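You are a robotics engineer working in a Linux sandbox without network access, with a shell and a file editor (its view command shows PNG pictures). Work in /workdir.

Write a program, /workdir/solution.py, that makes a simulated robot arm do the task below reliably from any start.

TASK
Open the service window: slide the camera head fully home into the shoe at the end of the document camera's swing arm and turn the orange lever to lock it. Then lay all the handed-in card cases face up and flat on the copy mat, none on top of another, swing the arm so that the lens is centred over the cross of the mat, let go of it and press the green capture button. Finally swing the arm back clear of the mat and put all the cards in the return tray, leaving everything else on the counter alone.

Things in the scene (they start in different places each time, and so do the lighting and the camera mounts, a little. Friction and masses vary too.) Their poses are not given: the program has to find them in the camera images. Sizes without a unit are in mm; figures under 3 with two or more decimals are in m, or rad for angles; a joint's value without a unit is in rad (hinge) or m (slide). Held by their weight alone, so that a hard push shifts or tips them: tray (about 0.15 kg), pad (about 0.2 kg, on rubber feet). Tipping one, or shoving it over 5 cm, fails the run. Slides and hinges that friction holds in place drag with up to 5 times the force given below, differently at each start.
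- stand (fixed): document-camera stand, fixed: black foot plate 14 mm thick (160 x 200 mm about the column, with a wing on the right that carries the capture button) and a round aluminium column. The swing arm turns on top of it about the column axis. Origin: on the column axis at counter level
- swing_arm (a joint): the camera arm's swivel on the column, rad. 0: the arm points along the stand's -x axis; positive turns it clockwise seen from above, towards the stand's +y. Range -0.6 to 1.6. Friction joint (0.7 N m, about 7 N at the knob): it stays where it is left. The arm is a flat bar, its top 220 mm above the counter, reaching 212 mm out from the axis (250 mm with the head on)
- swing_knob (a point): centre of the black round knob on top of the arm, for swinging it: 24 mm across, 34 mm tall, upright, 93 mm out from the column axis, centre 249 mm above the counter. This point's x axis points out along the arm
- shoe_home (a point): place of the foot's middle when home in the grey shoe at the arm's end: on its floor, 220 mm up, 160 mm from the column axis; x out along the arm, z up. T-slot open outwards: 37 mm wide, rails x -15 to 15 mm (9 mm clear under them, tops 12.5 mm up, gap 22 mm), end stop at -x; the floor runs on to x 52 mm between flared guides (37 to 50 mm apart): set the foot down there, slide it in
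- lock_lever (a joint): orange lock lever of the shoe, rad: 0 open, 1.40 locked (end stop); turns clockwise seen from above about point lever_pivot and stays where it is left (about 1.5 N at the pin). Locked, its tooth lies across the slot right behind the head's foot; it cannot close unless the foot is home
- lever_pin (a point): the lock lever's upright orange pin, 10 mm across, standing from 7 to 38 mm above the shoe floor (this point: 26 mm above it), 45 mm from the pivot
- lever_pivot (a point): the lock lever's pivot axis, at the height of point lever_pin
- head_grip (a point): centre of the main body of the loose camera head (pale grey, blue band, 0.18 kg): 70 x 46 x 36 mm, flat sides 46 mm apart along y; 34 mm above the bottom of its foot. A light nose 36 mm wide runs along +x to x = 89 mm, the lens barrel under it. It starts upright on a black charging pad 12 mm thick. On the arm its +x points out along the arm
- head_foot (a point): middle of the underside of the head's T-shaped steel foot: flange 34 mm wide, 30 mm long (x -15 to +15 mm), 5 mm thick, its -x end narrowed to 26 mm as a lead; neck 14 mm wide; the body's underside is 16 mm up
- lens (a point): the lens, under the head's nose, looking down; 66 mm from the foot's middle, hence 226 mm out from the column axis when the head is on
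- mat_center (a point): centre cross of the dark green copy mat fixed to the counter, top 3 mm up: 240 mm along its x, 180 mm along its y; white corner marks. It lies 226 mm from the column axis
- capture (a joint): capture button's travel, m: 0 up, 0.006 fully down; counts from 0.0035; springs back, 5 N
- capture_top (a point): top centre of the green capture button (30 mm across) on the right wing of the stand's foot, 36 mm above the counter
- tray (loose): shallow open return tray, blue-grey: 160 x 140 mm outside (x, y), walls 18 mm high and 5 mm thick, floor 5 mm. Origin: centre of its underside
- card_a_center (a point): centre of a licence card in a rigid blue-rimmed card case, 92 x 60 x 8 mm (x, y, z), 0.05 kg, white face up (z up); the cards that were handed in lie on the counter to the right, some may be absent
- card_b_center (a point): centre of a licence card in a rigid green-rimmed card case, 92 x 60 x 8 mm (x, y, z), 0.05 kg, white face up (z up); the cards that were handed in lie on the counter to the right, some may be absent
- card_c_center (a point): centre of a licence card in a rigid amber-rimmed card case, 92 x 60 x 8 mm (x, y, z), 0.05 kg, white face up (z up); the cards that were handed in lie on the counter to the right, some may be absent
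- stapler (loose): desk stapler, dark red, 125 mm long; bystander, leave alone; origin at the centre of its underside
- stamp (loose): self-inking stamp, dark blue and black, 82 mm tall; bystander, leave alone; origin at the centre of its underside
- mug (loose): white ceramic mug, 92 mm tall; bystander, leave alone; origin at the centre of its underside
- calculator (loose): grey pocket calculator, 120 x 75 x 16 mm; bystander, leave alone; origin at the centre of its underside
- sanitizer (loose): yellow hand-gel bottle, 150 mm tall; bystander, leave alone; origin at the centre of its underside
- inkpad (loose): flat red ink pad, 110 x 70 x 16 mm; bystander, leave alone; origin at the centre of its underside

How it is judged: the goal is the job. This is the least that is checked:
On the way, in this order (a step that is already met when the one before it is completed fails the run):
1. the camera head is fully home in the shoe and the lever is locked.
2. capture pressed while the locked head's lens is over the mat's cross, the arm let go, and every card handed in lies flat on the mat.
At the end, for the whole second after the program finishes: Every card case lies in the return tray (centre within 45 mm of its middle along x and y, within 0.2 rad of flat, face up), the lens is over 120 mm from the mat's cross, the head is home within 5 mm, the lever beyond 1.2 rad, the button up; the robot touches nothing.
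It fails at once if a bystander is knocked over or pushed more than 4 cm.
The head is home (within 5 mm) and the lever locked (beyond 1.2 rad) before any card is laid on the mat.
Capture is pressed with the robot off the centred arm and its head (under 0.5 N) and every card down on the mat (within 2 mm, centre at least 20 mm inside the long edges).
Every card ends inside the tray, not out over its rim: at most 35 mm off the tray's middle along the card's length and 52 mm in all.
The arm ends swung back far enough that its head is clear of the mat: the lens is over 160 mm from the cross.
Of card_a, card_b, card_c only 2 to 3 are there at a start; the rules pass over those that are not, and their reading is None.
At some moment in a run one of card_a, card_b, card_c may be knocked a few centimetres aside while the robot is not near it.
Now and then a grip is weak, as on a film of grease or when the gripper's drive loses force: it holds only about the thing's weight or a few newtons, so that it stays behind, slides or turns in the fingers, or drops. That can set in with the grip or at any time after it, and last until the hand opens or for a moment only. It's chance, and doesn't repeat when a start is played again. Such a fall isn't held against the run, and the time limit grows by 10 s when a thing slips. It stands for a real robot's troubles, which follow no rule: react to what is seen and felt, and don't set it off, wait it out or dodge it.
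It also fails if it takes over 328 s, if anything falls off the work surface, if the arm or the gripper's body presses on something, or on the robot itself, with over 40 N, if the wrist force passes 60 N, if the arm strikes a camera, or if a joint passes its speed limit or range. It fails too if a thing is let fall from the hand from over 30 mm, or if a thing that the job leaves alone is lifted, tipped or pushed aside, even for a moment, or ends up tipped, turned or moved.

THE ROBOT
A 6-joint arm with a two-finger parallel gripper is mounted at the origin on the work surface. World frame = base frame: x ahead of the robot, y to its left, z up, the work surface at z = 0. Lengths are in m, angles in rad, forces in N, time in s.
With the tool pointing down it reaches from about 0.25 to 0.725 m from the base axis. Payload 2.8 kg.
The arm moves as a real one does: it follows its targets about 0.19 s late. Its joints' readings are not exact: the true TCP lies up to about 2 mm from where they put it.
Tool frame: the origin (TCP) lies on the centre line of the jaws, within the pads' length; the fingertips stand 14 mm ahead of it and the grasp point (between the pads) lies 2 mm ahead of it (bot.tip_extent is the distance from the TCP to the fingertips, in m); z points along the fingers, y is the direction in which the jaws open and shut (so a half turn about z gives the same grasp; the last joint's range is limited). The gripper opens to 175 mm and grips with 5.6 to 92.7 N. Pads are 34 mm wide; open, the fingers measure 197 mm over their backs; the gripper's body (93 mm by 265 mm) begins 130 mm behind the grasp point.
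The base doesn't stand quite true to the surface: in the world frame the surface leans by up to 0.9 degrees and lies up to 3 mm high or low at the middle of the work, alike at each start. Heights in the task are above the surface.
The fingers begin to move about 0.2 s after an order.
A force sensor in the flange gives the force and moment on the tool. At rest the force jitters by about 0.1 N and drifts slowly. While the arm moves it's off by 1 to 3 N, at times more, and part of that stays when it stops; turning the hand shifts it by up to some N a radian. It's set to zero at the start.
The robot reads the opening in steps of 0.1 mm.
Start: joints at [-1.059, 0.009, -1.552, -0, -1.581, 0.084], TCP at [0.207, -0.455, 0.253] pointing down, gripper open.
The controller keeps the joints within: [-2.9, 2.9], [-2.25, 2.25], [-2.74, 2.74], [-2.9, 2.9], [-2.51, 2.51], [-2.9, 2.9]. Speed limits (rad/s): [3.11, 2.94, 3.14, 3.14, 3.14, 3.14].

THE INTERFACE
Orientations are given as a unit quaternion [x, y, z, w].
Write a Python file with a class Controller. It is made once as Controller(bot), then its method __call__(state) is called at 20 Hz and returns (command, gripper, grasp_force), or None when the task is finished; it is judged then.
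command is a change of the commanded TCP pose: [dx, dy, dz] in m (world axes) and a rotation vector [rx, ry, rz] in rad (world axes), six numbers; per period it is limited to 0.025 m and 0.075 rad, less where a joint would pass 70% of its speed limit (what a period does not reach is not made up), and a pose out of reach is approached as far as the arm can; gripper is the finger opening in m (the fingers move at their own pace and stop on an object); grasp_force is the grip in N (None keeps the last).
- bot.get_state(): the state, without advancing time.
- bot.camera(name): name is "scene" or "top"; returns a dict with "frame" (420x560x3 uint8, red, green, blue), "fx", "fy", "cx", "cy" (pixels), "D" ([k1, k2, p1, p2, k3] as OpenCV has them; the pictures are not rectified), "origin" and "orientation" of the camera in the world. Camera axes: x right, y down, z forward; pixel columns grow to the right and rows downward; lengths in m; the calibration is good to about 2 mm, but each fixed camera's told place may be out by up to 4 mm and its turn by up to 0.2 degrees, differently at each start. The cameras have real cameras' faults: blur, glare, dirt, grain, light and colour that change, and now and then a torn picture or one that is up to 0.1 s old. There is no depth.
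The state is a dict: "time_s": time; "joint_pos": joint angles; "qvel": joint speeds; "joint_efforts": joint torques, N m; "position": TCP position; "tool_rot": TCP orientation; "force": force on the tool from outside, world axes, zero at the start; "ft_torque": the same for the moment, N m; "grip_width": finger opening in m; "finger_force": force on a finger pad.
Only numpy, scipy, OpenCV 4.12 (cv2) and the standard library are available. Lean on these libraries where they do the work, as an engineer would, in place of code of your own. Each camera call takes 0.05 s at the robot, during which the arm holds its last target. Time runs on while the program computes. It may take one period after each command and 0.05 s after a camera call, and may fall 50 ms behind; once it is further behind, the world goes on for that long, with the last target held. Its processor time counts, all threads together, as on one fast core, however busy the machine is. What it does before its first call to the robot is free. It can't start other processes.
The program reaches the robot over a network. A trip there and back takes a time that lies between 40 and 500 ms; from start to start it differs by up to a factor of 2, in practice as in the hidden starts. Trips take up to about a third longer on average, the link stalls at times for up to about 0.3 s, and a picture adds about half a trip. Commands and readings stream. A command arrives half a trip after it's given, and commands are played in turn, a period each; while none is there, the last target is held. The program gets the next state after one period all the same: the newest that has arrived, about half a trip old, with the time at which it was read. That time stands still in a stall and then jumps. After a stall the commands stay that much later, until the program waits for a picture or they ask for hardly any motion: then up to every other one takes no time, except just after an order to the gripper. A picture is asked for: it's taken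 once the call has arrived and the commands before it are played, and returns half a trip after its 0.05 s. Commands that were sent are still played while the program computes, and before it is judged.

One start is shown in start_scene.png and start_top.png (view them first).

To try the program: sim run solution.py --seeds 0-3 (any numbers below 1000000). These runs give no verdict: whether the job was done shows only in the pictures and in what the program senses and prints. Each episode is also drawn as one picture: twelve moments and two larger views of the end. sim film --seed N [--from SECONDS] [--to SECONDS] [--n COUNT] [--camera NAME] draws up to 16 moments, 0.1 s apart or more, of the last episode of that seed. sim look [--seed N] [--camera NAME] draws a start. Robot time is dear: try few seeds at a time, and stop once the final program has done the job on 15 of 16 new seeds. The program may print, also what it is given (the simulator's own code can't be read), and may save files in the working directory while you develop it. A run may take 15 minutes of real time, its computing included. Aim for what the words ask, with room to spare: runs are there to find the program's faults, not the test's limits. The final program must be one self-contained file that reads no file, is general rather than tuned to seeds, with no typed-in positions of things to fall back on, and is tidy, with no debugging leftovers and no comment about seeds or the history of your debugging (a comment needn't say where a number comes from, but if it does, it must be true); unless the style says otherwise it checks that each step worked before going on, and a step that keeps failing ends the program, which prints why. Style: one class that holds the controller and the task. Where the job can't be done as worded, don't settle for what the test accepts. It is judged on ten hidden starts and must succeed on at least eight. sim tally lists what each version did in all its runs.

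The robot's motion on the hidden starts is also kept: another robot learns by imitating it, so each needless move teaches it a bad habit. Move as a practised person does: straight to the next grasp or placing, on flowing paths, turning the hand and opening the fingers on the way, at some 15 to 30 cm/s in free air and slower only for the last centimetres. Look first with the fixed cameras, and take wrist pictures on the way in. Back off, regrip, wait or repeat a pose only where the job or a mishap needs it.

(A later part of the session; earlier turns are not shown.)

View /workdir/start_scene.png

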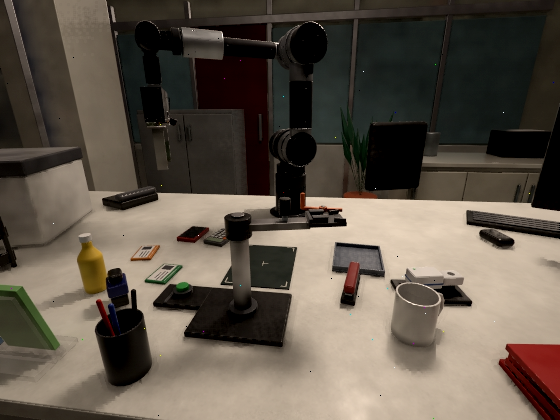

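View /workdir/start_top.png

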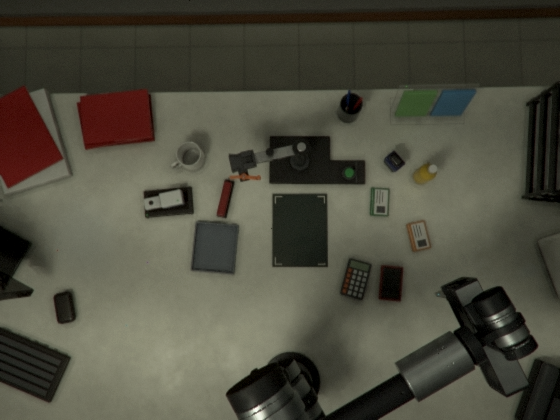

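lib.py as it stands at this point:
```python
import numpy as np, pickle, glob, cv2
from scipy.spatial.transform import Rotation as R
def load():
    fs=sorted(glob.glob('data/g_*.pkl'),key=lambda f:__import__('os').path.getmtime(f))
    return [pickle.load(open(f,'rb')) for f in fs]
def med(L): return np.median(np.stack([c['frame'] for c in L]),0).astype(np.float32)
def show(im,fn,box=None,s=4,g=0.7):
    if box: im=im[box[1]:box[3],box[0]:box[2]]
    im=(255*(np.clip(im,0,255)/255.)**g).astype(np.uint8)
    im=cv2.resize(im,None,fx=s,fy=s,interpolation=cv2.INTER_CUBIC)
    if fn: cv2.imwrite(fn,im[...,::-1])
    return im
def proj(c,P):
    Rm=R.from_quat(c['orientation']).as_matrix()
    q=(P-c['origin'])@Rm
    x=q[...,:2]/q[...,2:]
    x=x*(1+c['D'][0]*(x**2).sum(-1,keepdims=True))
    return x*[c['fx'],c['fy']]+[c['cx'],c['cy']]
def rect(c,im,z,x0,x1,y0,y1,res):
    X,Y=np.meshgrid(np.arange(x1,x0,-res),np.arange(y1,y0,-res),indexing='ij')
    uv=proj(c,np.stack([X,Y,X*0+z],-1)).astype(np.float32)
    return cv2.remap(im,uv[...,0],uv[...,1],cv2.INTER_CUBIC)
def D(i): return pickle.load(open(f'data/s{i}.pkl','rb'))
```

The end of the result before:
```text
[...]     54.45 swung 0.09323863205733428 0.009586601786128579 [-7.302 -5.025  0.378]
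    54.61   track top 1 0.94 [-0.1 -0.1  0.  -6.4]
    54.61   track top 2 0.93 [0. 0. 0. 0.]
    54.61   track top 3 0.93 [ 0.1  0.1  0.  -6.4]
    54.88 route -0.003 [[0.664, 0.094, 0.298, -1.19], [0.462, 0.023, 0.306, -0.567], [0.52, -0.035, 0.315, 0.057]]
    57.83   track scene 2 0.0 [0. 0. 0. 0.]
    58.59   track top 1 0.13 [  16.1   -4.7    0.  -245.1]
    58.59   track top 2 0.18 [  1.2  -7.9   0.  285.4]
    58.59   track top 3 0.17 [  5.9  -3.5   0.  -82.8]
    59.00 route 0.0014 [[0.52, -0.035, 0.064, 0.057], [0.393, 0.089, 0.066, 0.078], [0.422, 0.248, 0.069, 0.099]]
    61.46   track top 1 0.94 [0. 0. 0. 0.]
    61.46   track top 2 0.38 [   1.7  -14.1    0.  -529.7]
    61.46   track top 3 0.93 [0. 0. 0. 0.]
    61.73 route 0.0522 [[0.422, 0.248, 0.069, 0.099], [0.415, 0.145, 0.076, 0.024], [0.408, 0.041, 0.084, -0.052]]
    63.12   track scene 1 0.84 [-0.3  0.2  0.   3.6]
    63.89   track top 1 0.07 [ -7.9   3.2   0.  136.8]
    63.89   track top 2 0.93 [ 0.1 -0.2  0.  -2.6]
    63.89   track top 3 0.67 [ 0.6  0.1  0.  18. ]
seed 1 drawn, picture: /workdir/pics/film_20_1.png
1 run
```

View /workdir/pics/film_20_1.png

```bash
cd /workdir; ls data/run*; cat > lg.py <<'E'
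from lib import *
import sys
np.set_printoptions(precision=1,suppress=True,linewidth=220)
def L(k): return pickle.load(open(f'data/run_{k}.pkl','rb'))
if __name__=='__main__':
  r,p=L(sys.argv[1]); a=list(map(float,sys.argv[2:]))
  for t0,t1,k in zip(a[::3],a[1::3],a[2::3]):
    for x in r[(r[:,0]>=t0)&(r[:,0]<=t1)][::int(k)]: print('%.2f'%x[0],x[1:4]*1e3,'%.2f'%x[4],'err',(x[5:8]-x[1:4])*1e3,'F',x[9:12],'w %.1f ff %.1f'%(x[12]*1e3,x[13]),'T',np.round(x[16:19]*100))
    print()
E
python3 lg.py 380180 5.3 6.4 2 8.8 13.4 2 16 18.7 2 41.3 44.4 2 47.7 49 2 63 65 1
```

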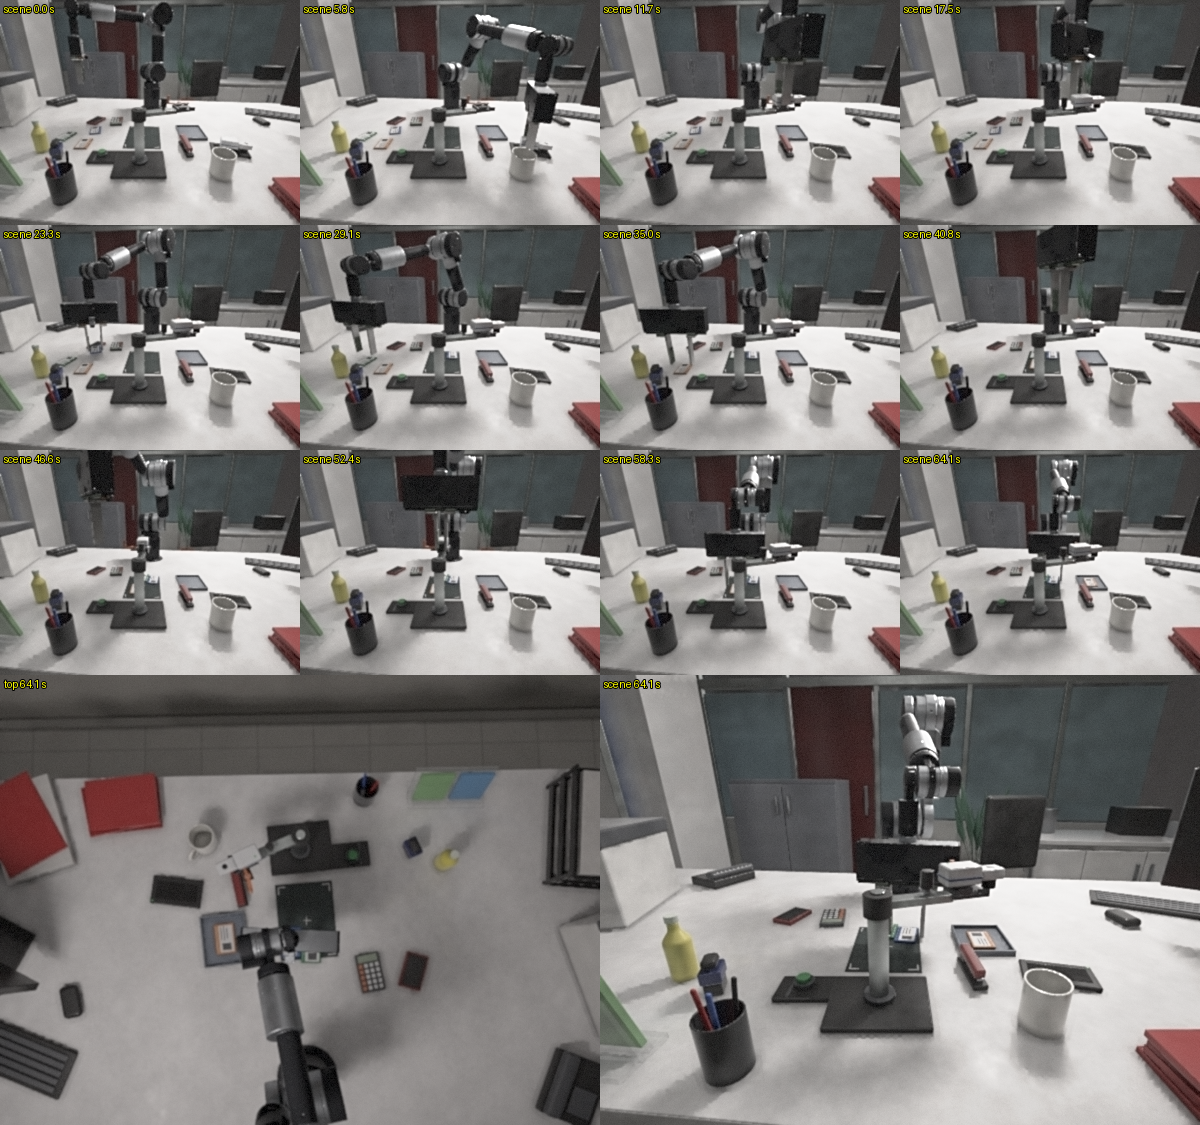

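```text
data/run_380180.pkl
5.33 [573.5 387.3  75.3] -1.80 err [ -0.4   1.  -25.7] F [-2.8 -0.6  0.2] w 74.0 ff 0.0 T [ 2. -1. -3.]
5.43 [573.2 387.4  64.1] -1.80 err [ -0.2   0.9 -16.4] F [-2.4 -1.  -0.9] w 74.0 ff 0.0 T [-1.  2. -3.]
5.53 [573.1 387.5  56.4] -1.80 err [-0.1  0.8 -9.4] F [-2.  -0.5  0.2] w 74.0 ff 0.0 T [-0.  2. -3.]
5.63 [573.2 387.7  52. ] -1.80 err [-0.2  0.6 -5. ] F [-2.4 -0.4  0.1] w 74.0 ff 0.0 T [-1.  2. -4.]
5.72 [573.2 387.9  49.8] -1.80 err [-0.2  0.4 -2.8] F [-2.7 -0.6  0.2] w 74.0 ff 0.0 T [-1.  2. -3.]
5.83 [573.3 388.   48.7] -1.80 err [-0.3  0.3 -1.7] F [-2.5 -0.9  0.4] w 69.8 ff 0.0 T [-2.  1. -3.]
5.93 [573.3 388.1  48.3] -1.80 err [-0.3  0.2 -1.3] F [-3.6 -0.1  0.3] w 48.6 ff 1.8 T [-29. -34.  -2.]
6.03 [573.3 388.1  48.3] -1.80 err [-0.3  0.2  0.1] F [-2.6 -2.2  3.4] w 46.0 ff 20.0 T [-33.  -3.  -4.]
6.13 [573.3 388.1  48.3] -1.80 err [-0.3  0.2  6.5] F [-2.3 -1.8  3.1] w 46.0 ff 20.0 T [-33.  -4.  -4.]
6.23 [573.4 388.1  48.3] -1.80 err [-0.3  0.2 20.3] F [-2.4 -1.9  2.8] w 46.0 ff 20.0 T [-33.  -3.  -3.]
6.33 [573.1 388.   48.3] -1.80 err [-0.1  0.4 40.9] F [-2.   0.1 -1.8] w 46.0 ff 20.0 T [  9. -10.  -4.]

8.83 [621.4 203.1 259.6] -1.19 err [ 0.4 -1.  -1.6] F [-0.3  0.2 -0.9] w 46.0 ff 20.0 T [-3. -1. -0.]
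8.93 [621.7 202.5 259.1] -1.19 err [ 0.1 -0.5 -1.4] F [-0.5  0.1 -1.2] w 46.0 ff 20.0 T [-2. -1. -1.]
9.17 [621.9 202.  258.7] -1.19 err [-0.1  0.1 -1.6] F [-0.4 -0.1 -1.1] w 46.0 ff 20.0 T [-2. -2. -0.]
9.27 [621.9 201.9 258.6] -1.19 err [-0.1  0.2 -2.1] F [-0.   0.4 -1. ] w 46.0 ff 20.0 T [-1. -1. -0.]
9.37 [621.9 201.8 258.1] -1.19 err [-0.1  0.2 -2.2] F [-0.1  0.1 -0.9] w 46.0 ff 20.0 T [-1. -1.  0.]
9.47 [621.9 201.8 257.5] -1.19 err [-0.1  0.3 -2.2] F [-0.   0.3 -1.1] w 46.0 ff 20.0 T [-2. -1. -1.]
9.56 [621.9 201.8 257. ] -1.19 err [-0.1  0.3 -2.3] F [ 0.2  0.3 -0.8] w 46.0 ff 20.0 T [-2. -1.  0.]
9.67 [621.9 201.8 256.3] -1.19 err [-0.1  0.3 -2.2] F [ 0.1  0.3 -0.9] w 46.0 ff 20.0 T [-2. -1. -0.]
9.77 [621.9 201.8 255.8] -1.19 err [-0.1  0.3  1.2] F [-0.4  0.4  2.8] w 46.0 ff 20.0 T [ 2. 11.  0.]
9.86 [621.9 201.7 255.8] -1.19 err [-0.2  0.3  1.2] F [-1.2  0.1  4.2] w 46.0 ff 20.0 T [-6. 22. -0.]
9.96 [621.9 201.8 255.8] -1.19 err [ 0.5 -1.3  1.2] F [-0.7  0.1  2.8] w 46.0 ff 20.0 T [-3.  9. -0.]
10.07 [622.1 201.8 256. ] -1.19 err [ 1.7 -4.6  1. ] F [-0.1  0.3 -1.3] w 46.0 ff 20.0 T [-2. -0.  0.]
10.17 [622.6 201.3 257. ] -1.19 err [ 2.4 -7.3 -0.1] F [-0.2  0.7 -0.6] w 46.0 ff 20.0 T [3. 0. 1.]
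10.26 [623.3 199.3 258.1] -1.19 err [ 3.  -8.6 -1.3] F [ 0.1  0.5 -1.1] w 46.0 ff 20.0 T [ 1.  0. -1.]
10.37 [624.6 196.  258.8] -1.19 err [ 3.1 -8.5 -2.1] F [-0.1  0.2 -1.1] w 46.0 ff 20.0 T [-2. -0. -1.]
10.47 [625.7 192.7 258.4] -1.19 err [ 3.2 -8.5 -1.8] F [ 0.   0.5 -1.3] w 46.0 ff 20.0 T [-2. -0.  1.]
10.57 [626.9 189.4 257.8] -1.19 err [ 3.3 -8.5 -1.3] F [-0.2  0.6 -2. ] w 46.0 ff 20.0 T [-1.  0. -0.]
10.66 [628.1 186.5 257.5] -1.19 err [ 3.5 -8.8 -1. ] F [-0.3  0.4 -1.2] w 46.0 ff 20.0 T [-1. -0. -0.]
10.76 [629.3 183.3 257.3] -1.19 err [ 3.5 -8.8 -0.9] F [-0.5  0.5 -1.8] w 46.0 ff 20.0 T [-0. -0. -0.]
10.86 [630.6 180.1 257.2] -1.19 err [ 3.5 -8.9 -0.9] F [-0.1  1.  -1.1] w 46.0 ff 20.0 T [-1. -0. -0.]
10.97 [632.  176.6 257.1] -1.19 err [ 3.4 -8.6 -0.8] F [-0.2  0.7 -1. ] w 46.0 ff 20.0 T [-1. -0. -1.]
11.07 [633.3 173.2 257. ] -1.19 err [ 3.1 -7.7 -0.8] F [-0.5  0.6 -1.2] w 46.0 ff 20.0 T [-0. -1.  0.]
11.16 [634.5 170.3 256.9] -1.19 err [ 2.5 -6.3 -0.9] F [-0.   0.3 -1.8] w 46.0 ff 20.0 T [-2. -1.  1.]
11.27 [635.7 167.2 256.8] -1.19 err [ 1.7 -4.2 -0.8] F [-0.1  0.2 -1.7] w 46.0 ff 20.0 T [-3. -1.  0.]
11.37 [636.6 165.  256.7] -1.19 err [ 1.1 -2.8 -0.8] F [ 0.3  0.5 -1.2] w 46.0 ff 20.0 T [-2. -1.  1.]
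11.47 [637.1 163.6 256.6] -1.19 err [ 0.9 -2.1 -0.8] F [ 0.3  0.2 -1.6] w 46.0 ff 20.0 T [-3. -1.  0.]
11.57 [637.5 162.6 256.6] -1.19 err [ 0.8 -1.9 -0.8] F [-0.1  0.3 -1.8] w 46.0 ff 20.0 T [-1. -1. -1.]
11.67 [637.9 161.8 256.5] -1.19 err [ 0.7 -1.8 -0.9] F [-0.3 -0.  -1.8] w 46.0 ff 20.0 T [-0. -1.  1.]
11.77 [638.1 161.1 256.4] -1.19 err [ 0.8 -1.8 -0.9] F [-0.1  0.4 -1.5] w 46.0 ff 20.0 T [-0. -2. -0.]
11.86 [638.4 160.3 256.4] -1.19 err [ 0.8 -1.8 -0.9] F [-0.4  0.3 -1.3] w 46.0 ff 20.0 T [-1. -0. -1.]
11.97 [638.7 159.5 256.3] -1.19 err [ 0.8 -1.7 -0.8] F [ 0.1 -0.  -1.4] w 46.0 ff 20.0 T [-1. -0. -0.]
12.07 [639.  158.7 256.2] -1.19 err [ 0.8 -1.7 -0.8] F [ 0.  -0.1 -1.4] w 46.0 ff 20.0 T [-1. -2. -0.]
12.17 [639.3 158.  256.1] -1.19 err [ 0.8 -1.7 -0.9] F [-0.2  0.3 -1.6] w 46.0 ff 20.0 T [-1. -1.  0.]
12.27 [639.6 157.2 256. ] -1.19 err [ 0.8 -1.7 -0.8] F [-0.2  0.5 -1.6] w 46.0 ff 20.0 T [-1. -1.  0.]
12.37 [639.8 156.5 255.9] -1.19 err [ 0.8 -1.7 -0.8] F [-0.3  0.3 -1.5] w 46.0 ff 20.0 T [-1. -1.  0.]
12.46 [640.1 155.8 255.9] -1.19 err [ 0.9 -1.7 -0.9] F [-0.5  0.4 -0.5] w 46.0 ff 20.0 T [3. 1. 1.]
12.57 [640.4 155.  255.9] -1.19 err [ 0.8 -1.7 -0.9] F [-0.2  0.7  0. ] w 46.0 ff 20.0 T [ 5.  1. -0.]
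12.67 [640.7 154.3 255.9] -1.19 err [ 0.8 -1.7 -0.9] F [-0.4  0.9  0.5] w 46.0 ff 20.0 T [ 9.  2. -0.]
12.77 [641.1 153.5 255.9] -1.19 err [ 0.8 -1.7 -0.9] F [-0.8  0.7  1. ] w 46.0 ff 20.0 T [12.  2. -0.]
12.87 [641.4 152.8 255.8] -1.19 err [ 0.8 -1.7 -0.9] F [-0.4  1.   1.1] w 46.0 ff 20.0 T [16.  3. -1.]
12.97 [641.7 152.1 255.8] -1.19 err [ 0.7 -1.7 -0.9] F [-0.3  1.1  1.7] w 46.0 ff 20.0 T [20.  4.  1.]
13.07 [642.  151.4 255.8] -1.19 err [ 0.7 -1.8 -0.9] F [-1.4  3.2  2.4] w 46.0 ff 20.0 T [92. 36.  3.]
13.17 [642.2 151.3 255.8] -1.19 err [ 0.   0.  -0.9] F [-5.6  7.4  4.1] w 46.0 ff 20.0 T [205. 152.   6.]
13.38 [642.2 151.3 255.8] -1.19 err [-0.   0.  -0.8] F [-5.8  8.4  4.2] w 46.0 ff 20.0 T [232. 162.   5.]

16.03 [580.2 111.5 255.6] -2.24 err [-17.8  10.3  -0.6] F [-0.5 -3.5 -0.3] w 26.1 ff 3.3 T [ -88. -138.   -6.]
16.13 [576.2 111.7 256.1] -2.24 err [-18.3  14.1  -1.1] F [  1.6 -12.6  -3.4] w 26.1 ff 6.1 T [-329. -159.  -19.]
16.23 [570.5 112.7 256.1] -2.24 err [-16.4  17.7  -1.1] F [  0.3 -13.2  -2.4] w 26.2 ff 5.8 T [-357. -116.  -21.]
16.33 [565.2 115.7 256. ] -2.24 err [-14.3  19.6  -1. ] F [ -0.8 -12.   -2.1] w 26.1 ff 4.8 T [-309.  -77.  -19.]
16.43 [560.3 119.6 256. ] -2.24 err [-11.6  20.1  -1. ] F [ -2.  -10.6  -2.3] w 26.1 ff 4.0 T [-276.  -48.  -18.]
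16.53 [556.  124.1 255.9] -2.24 err [-8.5 18.8 -0.9] F [-3.2 -9.4 -2.7] w 26.1 ff 3.4 T [-250.  -28.  -18.]
16.63 [552.6 128.8 255.9] -2.24 err [-5.7 16.3 -0.9] F [-3.1 -8.3 -1.6] w 26.1 ff 3.0 T [-220.  -21.  -17.]
16.73 [550.5 133.  256.2] -2.24 err [-4.  13.6 -1.2] F [-3.5 -7.6 -0.7] w 26.1 ff 2.7 T [-203.  -19.  -15.]
16.82 [548.9 136.7 256.3] -2.24 err [-2.7 11.1 -1.3] F [-3.6 -7.5 -0.5] w 26.1 ff 2.6 T [-192.  -19.  -14.]
16.93 [547.8 139.6 256.3] -2.24 err [-2.2  8.8 -1.3] F [-3.2 -7.3  0.3] w 26.1 ff 2.5 T [-185.  -19.  -13.]
17.02 [547.3 141.4 256.3] -2.24 err [-2.4  7.6 -1.3] F [-3.6 -7.4  0.4] w 26.1 ff 2.4 T [-180.  -19.  -12.]
17.13 [546.9 142.9 256.3] -2.24 err [-2.6  6.7 -1.3] F [-3.6 -7.   0.6] w 26.1 ff 2.4 T [-177.  -20.  -13.]
17.23 [546.4 143.8 256.3] -2.24 err [-2.9  6.4 -1.3] F [-3.1 -6.9  0.6] w 26.1 ff 2.4 T [-173.  -25.  -12.]
17.33 [546.  144.5 256.3] -2.24 err [-3.1  6.2 -1.3] F [-2.8 -6.7 -0.5] w 26.1 ff 2.5 T [-163.  -41.  -11.]
17.43 [545.5 145.3 256.3] -2.24 err [-3.3  5.9 -1.3] F [-1.8 -6.2 -0.4] w 26.1 ff 2.7 T [-151.  -62.  -10.]
17.53 [545.  146.1 256.2] -2.24 err [-3.6  5.7 -1.2] F [-0.5 -5.7 -1. ] w 26.1 ff 2.9 T [-139.  -86.   -9.]
17.63 [544.6 146.8 256.2] -2.24 err [-3.9  5.5 -1.2] F [ 0.2 -5.2 -1.6] w 26.1 ff 3.1 T [-126. -112.   -9.]
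17.73 [544.2 147.5 256.2] -2.24 err [-4.2  5.4 -1.2] F [ 1.5 -4.5 -2.1] w 26.1 ff 3.4 T [-114. -142.   -9.]
17.83 [543.9 148.3 256.2] -2.24 err [-4.6  5.2 -1.2] F [ 2.5 -3.9 -2.6] w 26.1 ff 3.8 T [-101. -172.   -9.]
17.93 [543.5 149.  256.2] -2.24 err [-4.9  5.  -1.2] F [ 3.8 -3.4 -3.2] w 26.1 ff 4.1 T [ -92. -205.   -6.]
18.03 [543.2 149.7 256.2] -2.24 err [-5.3  4.9 -1.2] F [ 5.  -3.5 -4. ] w 26.1 ff 4.5 T [ -81. -241.   -6.]
18.13 [542.8 150.4 256.2] -2.24 err [-5.6  4.8 -1.2] F [ 5.9 -3.4 -4.3] w 26.1 ff 4.8 T [ -78. -262.   -5.]
18.23 [542.1 150.9 256.2] -2.24 err [-5.6  4.8 -1.2] F [ 6.  -4.  -4.2] w 26.1 ff 4.9 T [ -83. -264.   -5.]
18.33 [541.4 151.5 256.2] -2.24 err [-5.7  4.8 -1.2] F [ 6.5 -4.1 -4.6] w 26.1 ff 5.0 T [ -87. -269.   -6.]
18.43 [540.8 152.  256.1] -2.24 err [-5.7  4.8 -1.1] F [ 6.1 -4.2 -4.6] w 26.1 ff 5.1 T [ -92. -271.   -6.]
18.53 [540.1 152.5 256.1] -2.24 err [-5.7  4.8 -1.1] F [ 6.4 -4.2 -4.2] w 26.1 ff 5.2 T [ -97. -275.   -7.]
18.63 [539.7 153.  256.1] -2.24 err [ 2.4 -1.9 -1.1] F [ 9.7 -8.  -5.8] w 26.2 ff 7.7 T [-206. -357.  -13.]

41.33 [664.3  93.  265.1] -1.19 err [  0.9   0.5 -14.1] F [ 0.1  0.1 -0.3] w 46.0 ff 0.0 T [-1. -2. -1.]
41.42 [664.6  93.1 258.7] -1.19 err [ 0.6  0.4 -7.7] F [-0.3 -0.1  0.8] w 46.0 ff 0.0 T [-1. -2. -0.]
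41.71 [665.3  93.4 252.5] -1.19 err [-0.1  0.1 -1.5] F [-0.2  0.1  0.5] w 44.1 ff 0.0 T [-2. -0. -1.]
41.80 [667.   94.2 252.1] -1.19 err [-1.8 -0.8 -1.1] F [ 9.4 11.2 -1.7] w 26.6 ff 4.9 T [ 277. -219.    6.]
41.91 [667.7  94.6 252.1] -1.19 err [-3.1 -1.5 -1.1] F [ 2.8 -0.1  1. ] w 23.6 ff 30.0 T [  6. -82.  13.]
42.00 [667.7  94.6 252.1] -1.19 err [-4.4 -2.  -1.1] F [4.5 1.2 1.9] w 23.6 ff 30.0 T [  38. -120.   12.]
42.11 [667.4  94.5 252.1] -1.19 err [-7.6 -3.5 -1.1] F [10.7  2.1  0.3] w 23.6 ff 30.0 T [  65. -295.   11.]
42.21 [666.3  94.1 252.1] -1.17 err [-11.6  -5.8  -1.1] F [12.6  1.7  1.3] w 23.6 ff 30.0 T [  48. -330.    9.]
42.31 [664.1  93.2 252.1] -1.15 err [-15.7  -8.8  -1.1] F [14.3 -0.4  2.2] w 23.6 ff 30.0 T [ -13. -337.    0.]
42.41 [660.3  91.5 252.1] -1.10 err [-18.  -11.9  -1.1] F [13.4 -1.9  1.2] w 23.6 ff 30.0 T [ -63. -346.  -13.]
42.50 [655.4  88.9 252.1] -1.04 err [-19.  -14.5  -1.1] F [13.7 -1.   0.2] w 23.6 ff 30.0 T [  -7. -329.  -15.]
42.61 [648.9  84.9 252.1] -0.96 err [-17.8 -16.2  -1.1] F [12.3  2.6 -0.9] w 23.6 ff 30.0 T [  60. -309.  -14.]
42.71 [642.8  80.5 252.1] -0.88 err [-16.6 -17.8  -1.1] F [11.3  5.2 -1. ] w 23.6 ff 30.0 T [ 115. -283.  -13.]
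42.81 [636.9  75.5 252.1] -0.79 err [-15.1 -19.1  -1.1] F [11.1  7.2 -2.1] w 23.6 ff 30.0 T [ 160. -256.  -14.]
42.91 [631.5  70.  252.1] -0.71 err [-13.5 -20.4  -1.1] F [10.3  7.1 -2. ] w 23.6 ff 30.0 T [ 165. -240.  -21.]
43.01 [626.6  64.  252.1] -0.63 err [-11.8 -21.4  -1.1] F [ 9.4  7.2 -1.8] w 23.6 ff 30.0 T [ 179. -221.  -23.]
43.10 [622.5  58.2 252.1] -0.55 err [-10.3 -22.9  -1.1] F [ 7.8  8.8 -1.6] w 23.6 ff 30.0 T [ 190. -199.  -26.]
43.21 [618.3  51.  252.1] -0.46 err [ -8.1 -23.1  -1.1] F [ 7.3  9.7 -1.1] w 23.6 ff 30.0 T [ 201. -174.  -30.]
43.31 [614.9  43.9 252.1] -0.37 err [ -6.1 -23.7  -1.1] F [ 6.6 10.3 -0.8] w 23.6 ff 30.0 T [ 209. -149.  -34.]
43.41 [612.2  36.7 252.1] -0.29 err [ -4.1 -23.8  -1.1] F [5.4 9.9 0.2] w 23.6 ff 30.0 T [ 215. -123.  -36.]
43.51 [610.1  29.2 252.1] -0.21 err [ -2.1 -22.   -1.1] F [ 4.1 11.   0.9] w 23.6 ff 30.0 T [217. -98. -39.]
43.61 [608.6  21.8 252.1] -0.12 err [ -0.6 -18.4  -1.1] F [ 4.1 10.4  1. ] w 23.6 ff 30.0 T [221. -77. -39.]
43.71 [607.8  15.3 252.1] -0.05 err [  0.4 -13.3  -1.1] F [ 3.4 10.8  1.6] w 23.6 ff 30.0 T [223. -63. -36.]
43.81 [607.6  10.3 252.1] -0.00 err [ 0.7 -9.  -1.1] F [ 3.5 10.9  2.1] w 23.6 ff 30.0 T [226. -35. -31.]
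43.91 [607.5   7.2 252.1] 0.03 err [ 0.8 -5.8 -1.1] F [ 1.1 10.8  2.6] w 23.6 ff 30.0 T [218.   5. -32.]
44.00 [607.5   5.5 252.1] 0.05 err [ 0.7 -4.2 -1.1] F [ 1.2 10.9  2.3] w 23.6 ff 30.0 T [211.  -1. -33.]
44.11 [607.5   4.7 252.1] 0.06 err [ 0.7 -3.4 -1.1] F [ 2.1 10.9  2. ] w 23.6 ff 30.0 T [200. -16. -38.]
44.21 [607.6   4.5 252.1] 0.06 err [ 0.   0.  -1.1] F [ 2.2 10.8  1.7] w 23.6 ff 30.0 T [191. -22. -41.]

47.74 [ 675.  -155.4   64. ] -1.04 err [ -0.4  -0.5 -12. ] F [0.2 1.1 0.2] w 0.4 ff 0.0 T [-1. -1.  0.]
48.04 [ 674.9 -156.2   54. ] -1.04 err [-0.3  0.3 -3.5] F [0.9 0.7 0.8] w 0.4 ff 0.0 T [-2. -0.  2.]
48.13 [ 675.  -156.2   53.4] -1.04 err [-0.4  0.3 -4.4] F [0.6 0.2 0.7] w 0.4 ff 0.0 T [-1. -1.  1.]
48.24 [ 675.  -156.2   52.4] -1.04 err [-0.4  0.3 -4.9] F [0.7 0.3 0.9] w 0.4 ff 0.0 T [-2. -0.  1.]
48.34 [ 674.9 -156.2   50.9] -1.04 err [-0.3  0.3 -4.9] F [0.6 0.1 1. ] w 0.4 ff 0.0 T [-1. -0.  0.]
48.44 [ 674.8 -156.2   49.4] -1.04 err [-0.2  0.3 -4.4] F [0.3 0.6 2.4] w 0.4 ff 0.8 T [9. 2. 1.]
48.54 [ 674.8 -156.2   48. ] -1.04 err [-0.2  0.3 -3. ] F [0.1 0.9 3.4] w 0.4 ff 1.2 T [16. 10.  1.]
48.64 [ 674.8 -156.2   46.8] -1.04 err [-0.2  0.3 -1.8] F [0.  0.7 3.5] w 0.4 ff 1.6 T [19.  7.  1.]
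48.74 [ 674.8 -156.2   46.2] -1.04 err [-0.2  0.3 -1.2] F [0.1 1.1 3.8] w 0.4 ff 1.7 T [22.  8. -0.]
48.84 [ 674.8 -156.2   46. ] -1.04 err [-0.2  0.3  2.5] F [-0.   1.   4.5] w 0.4 ff 1.8 T [23. 10.  1.]
48.94 [ 674.8 -156.2   45.9] -1.04 err [-0.2  0.3 12.8] F [-0.   1.   4.4] w 0.4 ff 1.8 T [23.  9.  0.]

63.02 [412.8  79.7  81.2] -0.03 err [ -4.9 -37.9 -18.8] F [1.4 3.8 0.5] w 82.0 ff 0.0 T [-8. -4.  8.]
63.08 [410.9  67.9  79.6] -0.03 err [ -3.  -26.5 -20.6] F [1.3 3.3 1.5] w 82.0 ff 0.0 T [-13.   2.   8.]
63.12 [409.6  59.6  77.2] -0.04 err [ -1.7 -18.2 -22. ] F [2.  2.9 1.5] w 82.0 ff 0.0 T [-14.   2.   8.]
63.28 [408.8  45.7  67.4] -0.05 err [ -0.9  -4.4 -17.7] F [2.2 3.6 0.2] w 82.0 ff 0.0 T [-8. -2.  7.]
63.33 [408.5  44.2  65. ] -0.05 err [ -0.6  -2.8 -22.1] F [1.9 3.4 0.2] w 82.0 ff 0.0 T [-5.  1.  8.]
63.39 [408.4  43.4  62.6] -0.05 err [ -0.5  -2.  -25.8] F [1.1 3.6 1. ] w 82.0 ff 0.0 T [-2.  1.  8.]
63.43 [408.7  43.1  60.6] -0.05 err [ -0.8  -1.7 -28.5] F [1.5 4.2 1.1] w 82.0 ff 0.0 T [ 1. -1.  8.]
63.48 [409.   42.9  57.1] -0.05 err [ -1.1  -1.6 -28.8] F [1.8 3.9 1.8] w 82.0 ff 0.0 T [ 1. -4.  7.]
63.53 [409.   42.8  52.5] -0.05 err [ -1.1  -1.4 -27. ] F [2.1 4.1 1. ] w 82.0 ff 0.0 T [ 2. -5.  7.]
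63.59 [408.5  42.5  46.1] -0.05 err [ -0.6  -1.1 -22.9] F [1.5 4.5 0.2] w 82.0 ff 0.0 T [ 2. -3.  8.]
63.64 [408.   42.2  40.6] -0.05 err [ -0.1  -0.9 -19.2] F [1.6 4.1 0.7] w 82.0 ff 0.0 T [ 2. -2.  6.]
63.69 [407.5  42.   35.7] -0.05 err [  0.4  -0.6 -15.1] F [1.6 4.3 0.5] w 82.0 ff 0.0 T [ 1. -1.  8.]
63.74 [407.3  41.8  31.6] -0.05 err [  0.6  -0.4 -11.8] F [2.  3.9 0.7] w 82.0 ff 0.0 T [ 1. -3.  7.]
63.79 [407.3  41.5  28.3] -0.05 err [ 0.6 -0.2 -9.3] F [2.  4.3 0.1] w 82.0 ff 0.0 T [ 1. -3.  7.]
63.84 [407.4  41.4  25.7] -0.05 err [ 0.5 -0.  -6.7] F [1.7 5.  0.2] w 82.0 ff 0.0 T [ 2. -3.  8.]
63.89 [407.6  41.2  24.6] -0.05 err [ 0.2  0.2 -5.6] F [-4.1 13.5 51.4] w 82.0 ff 25.5 T [ 17. 183. -30.]
```

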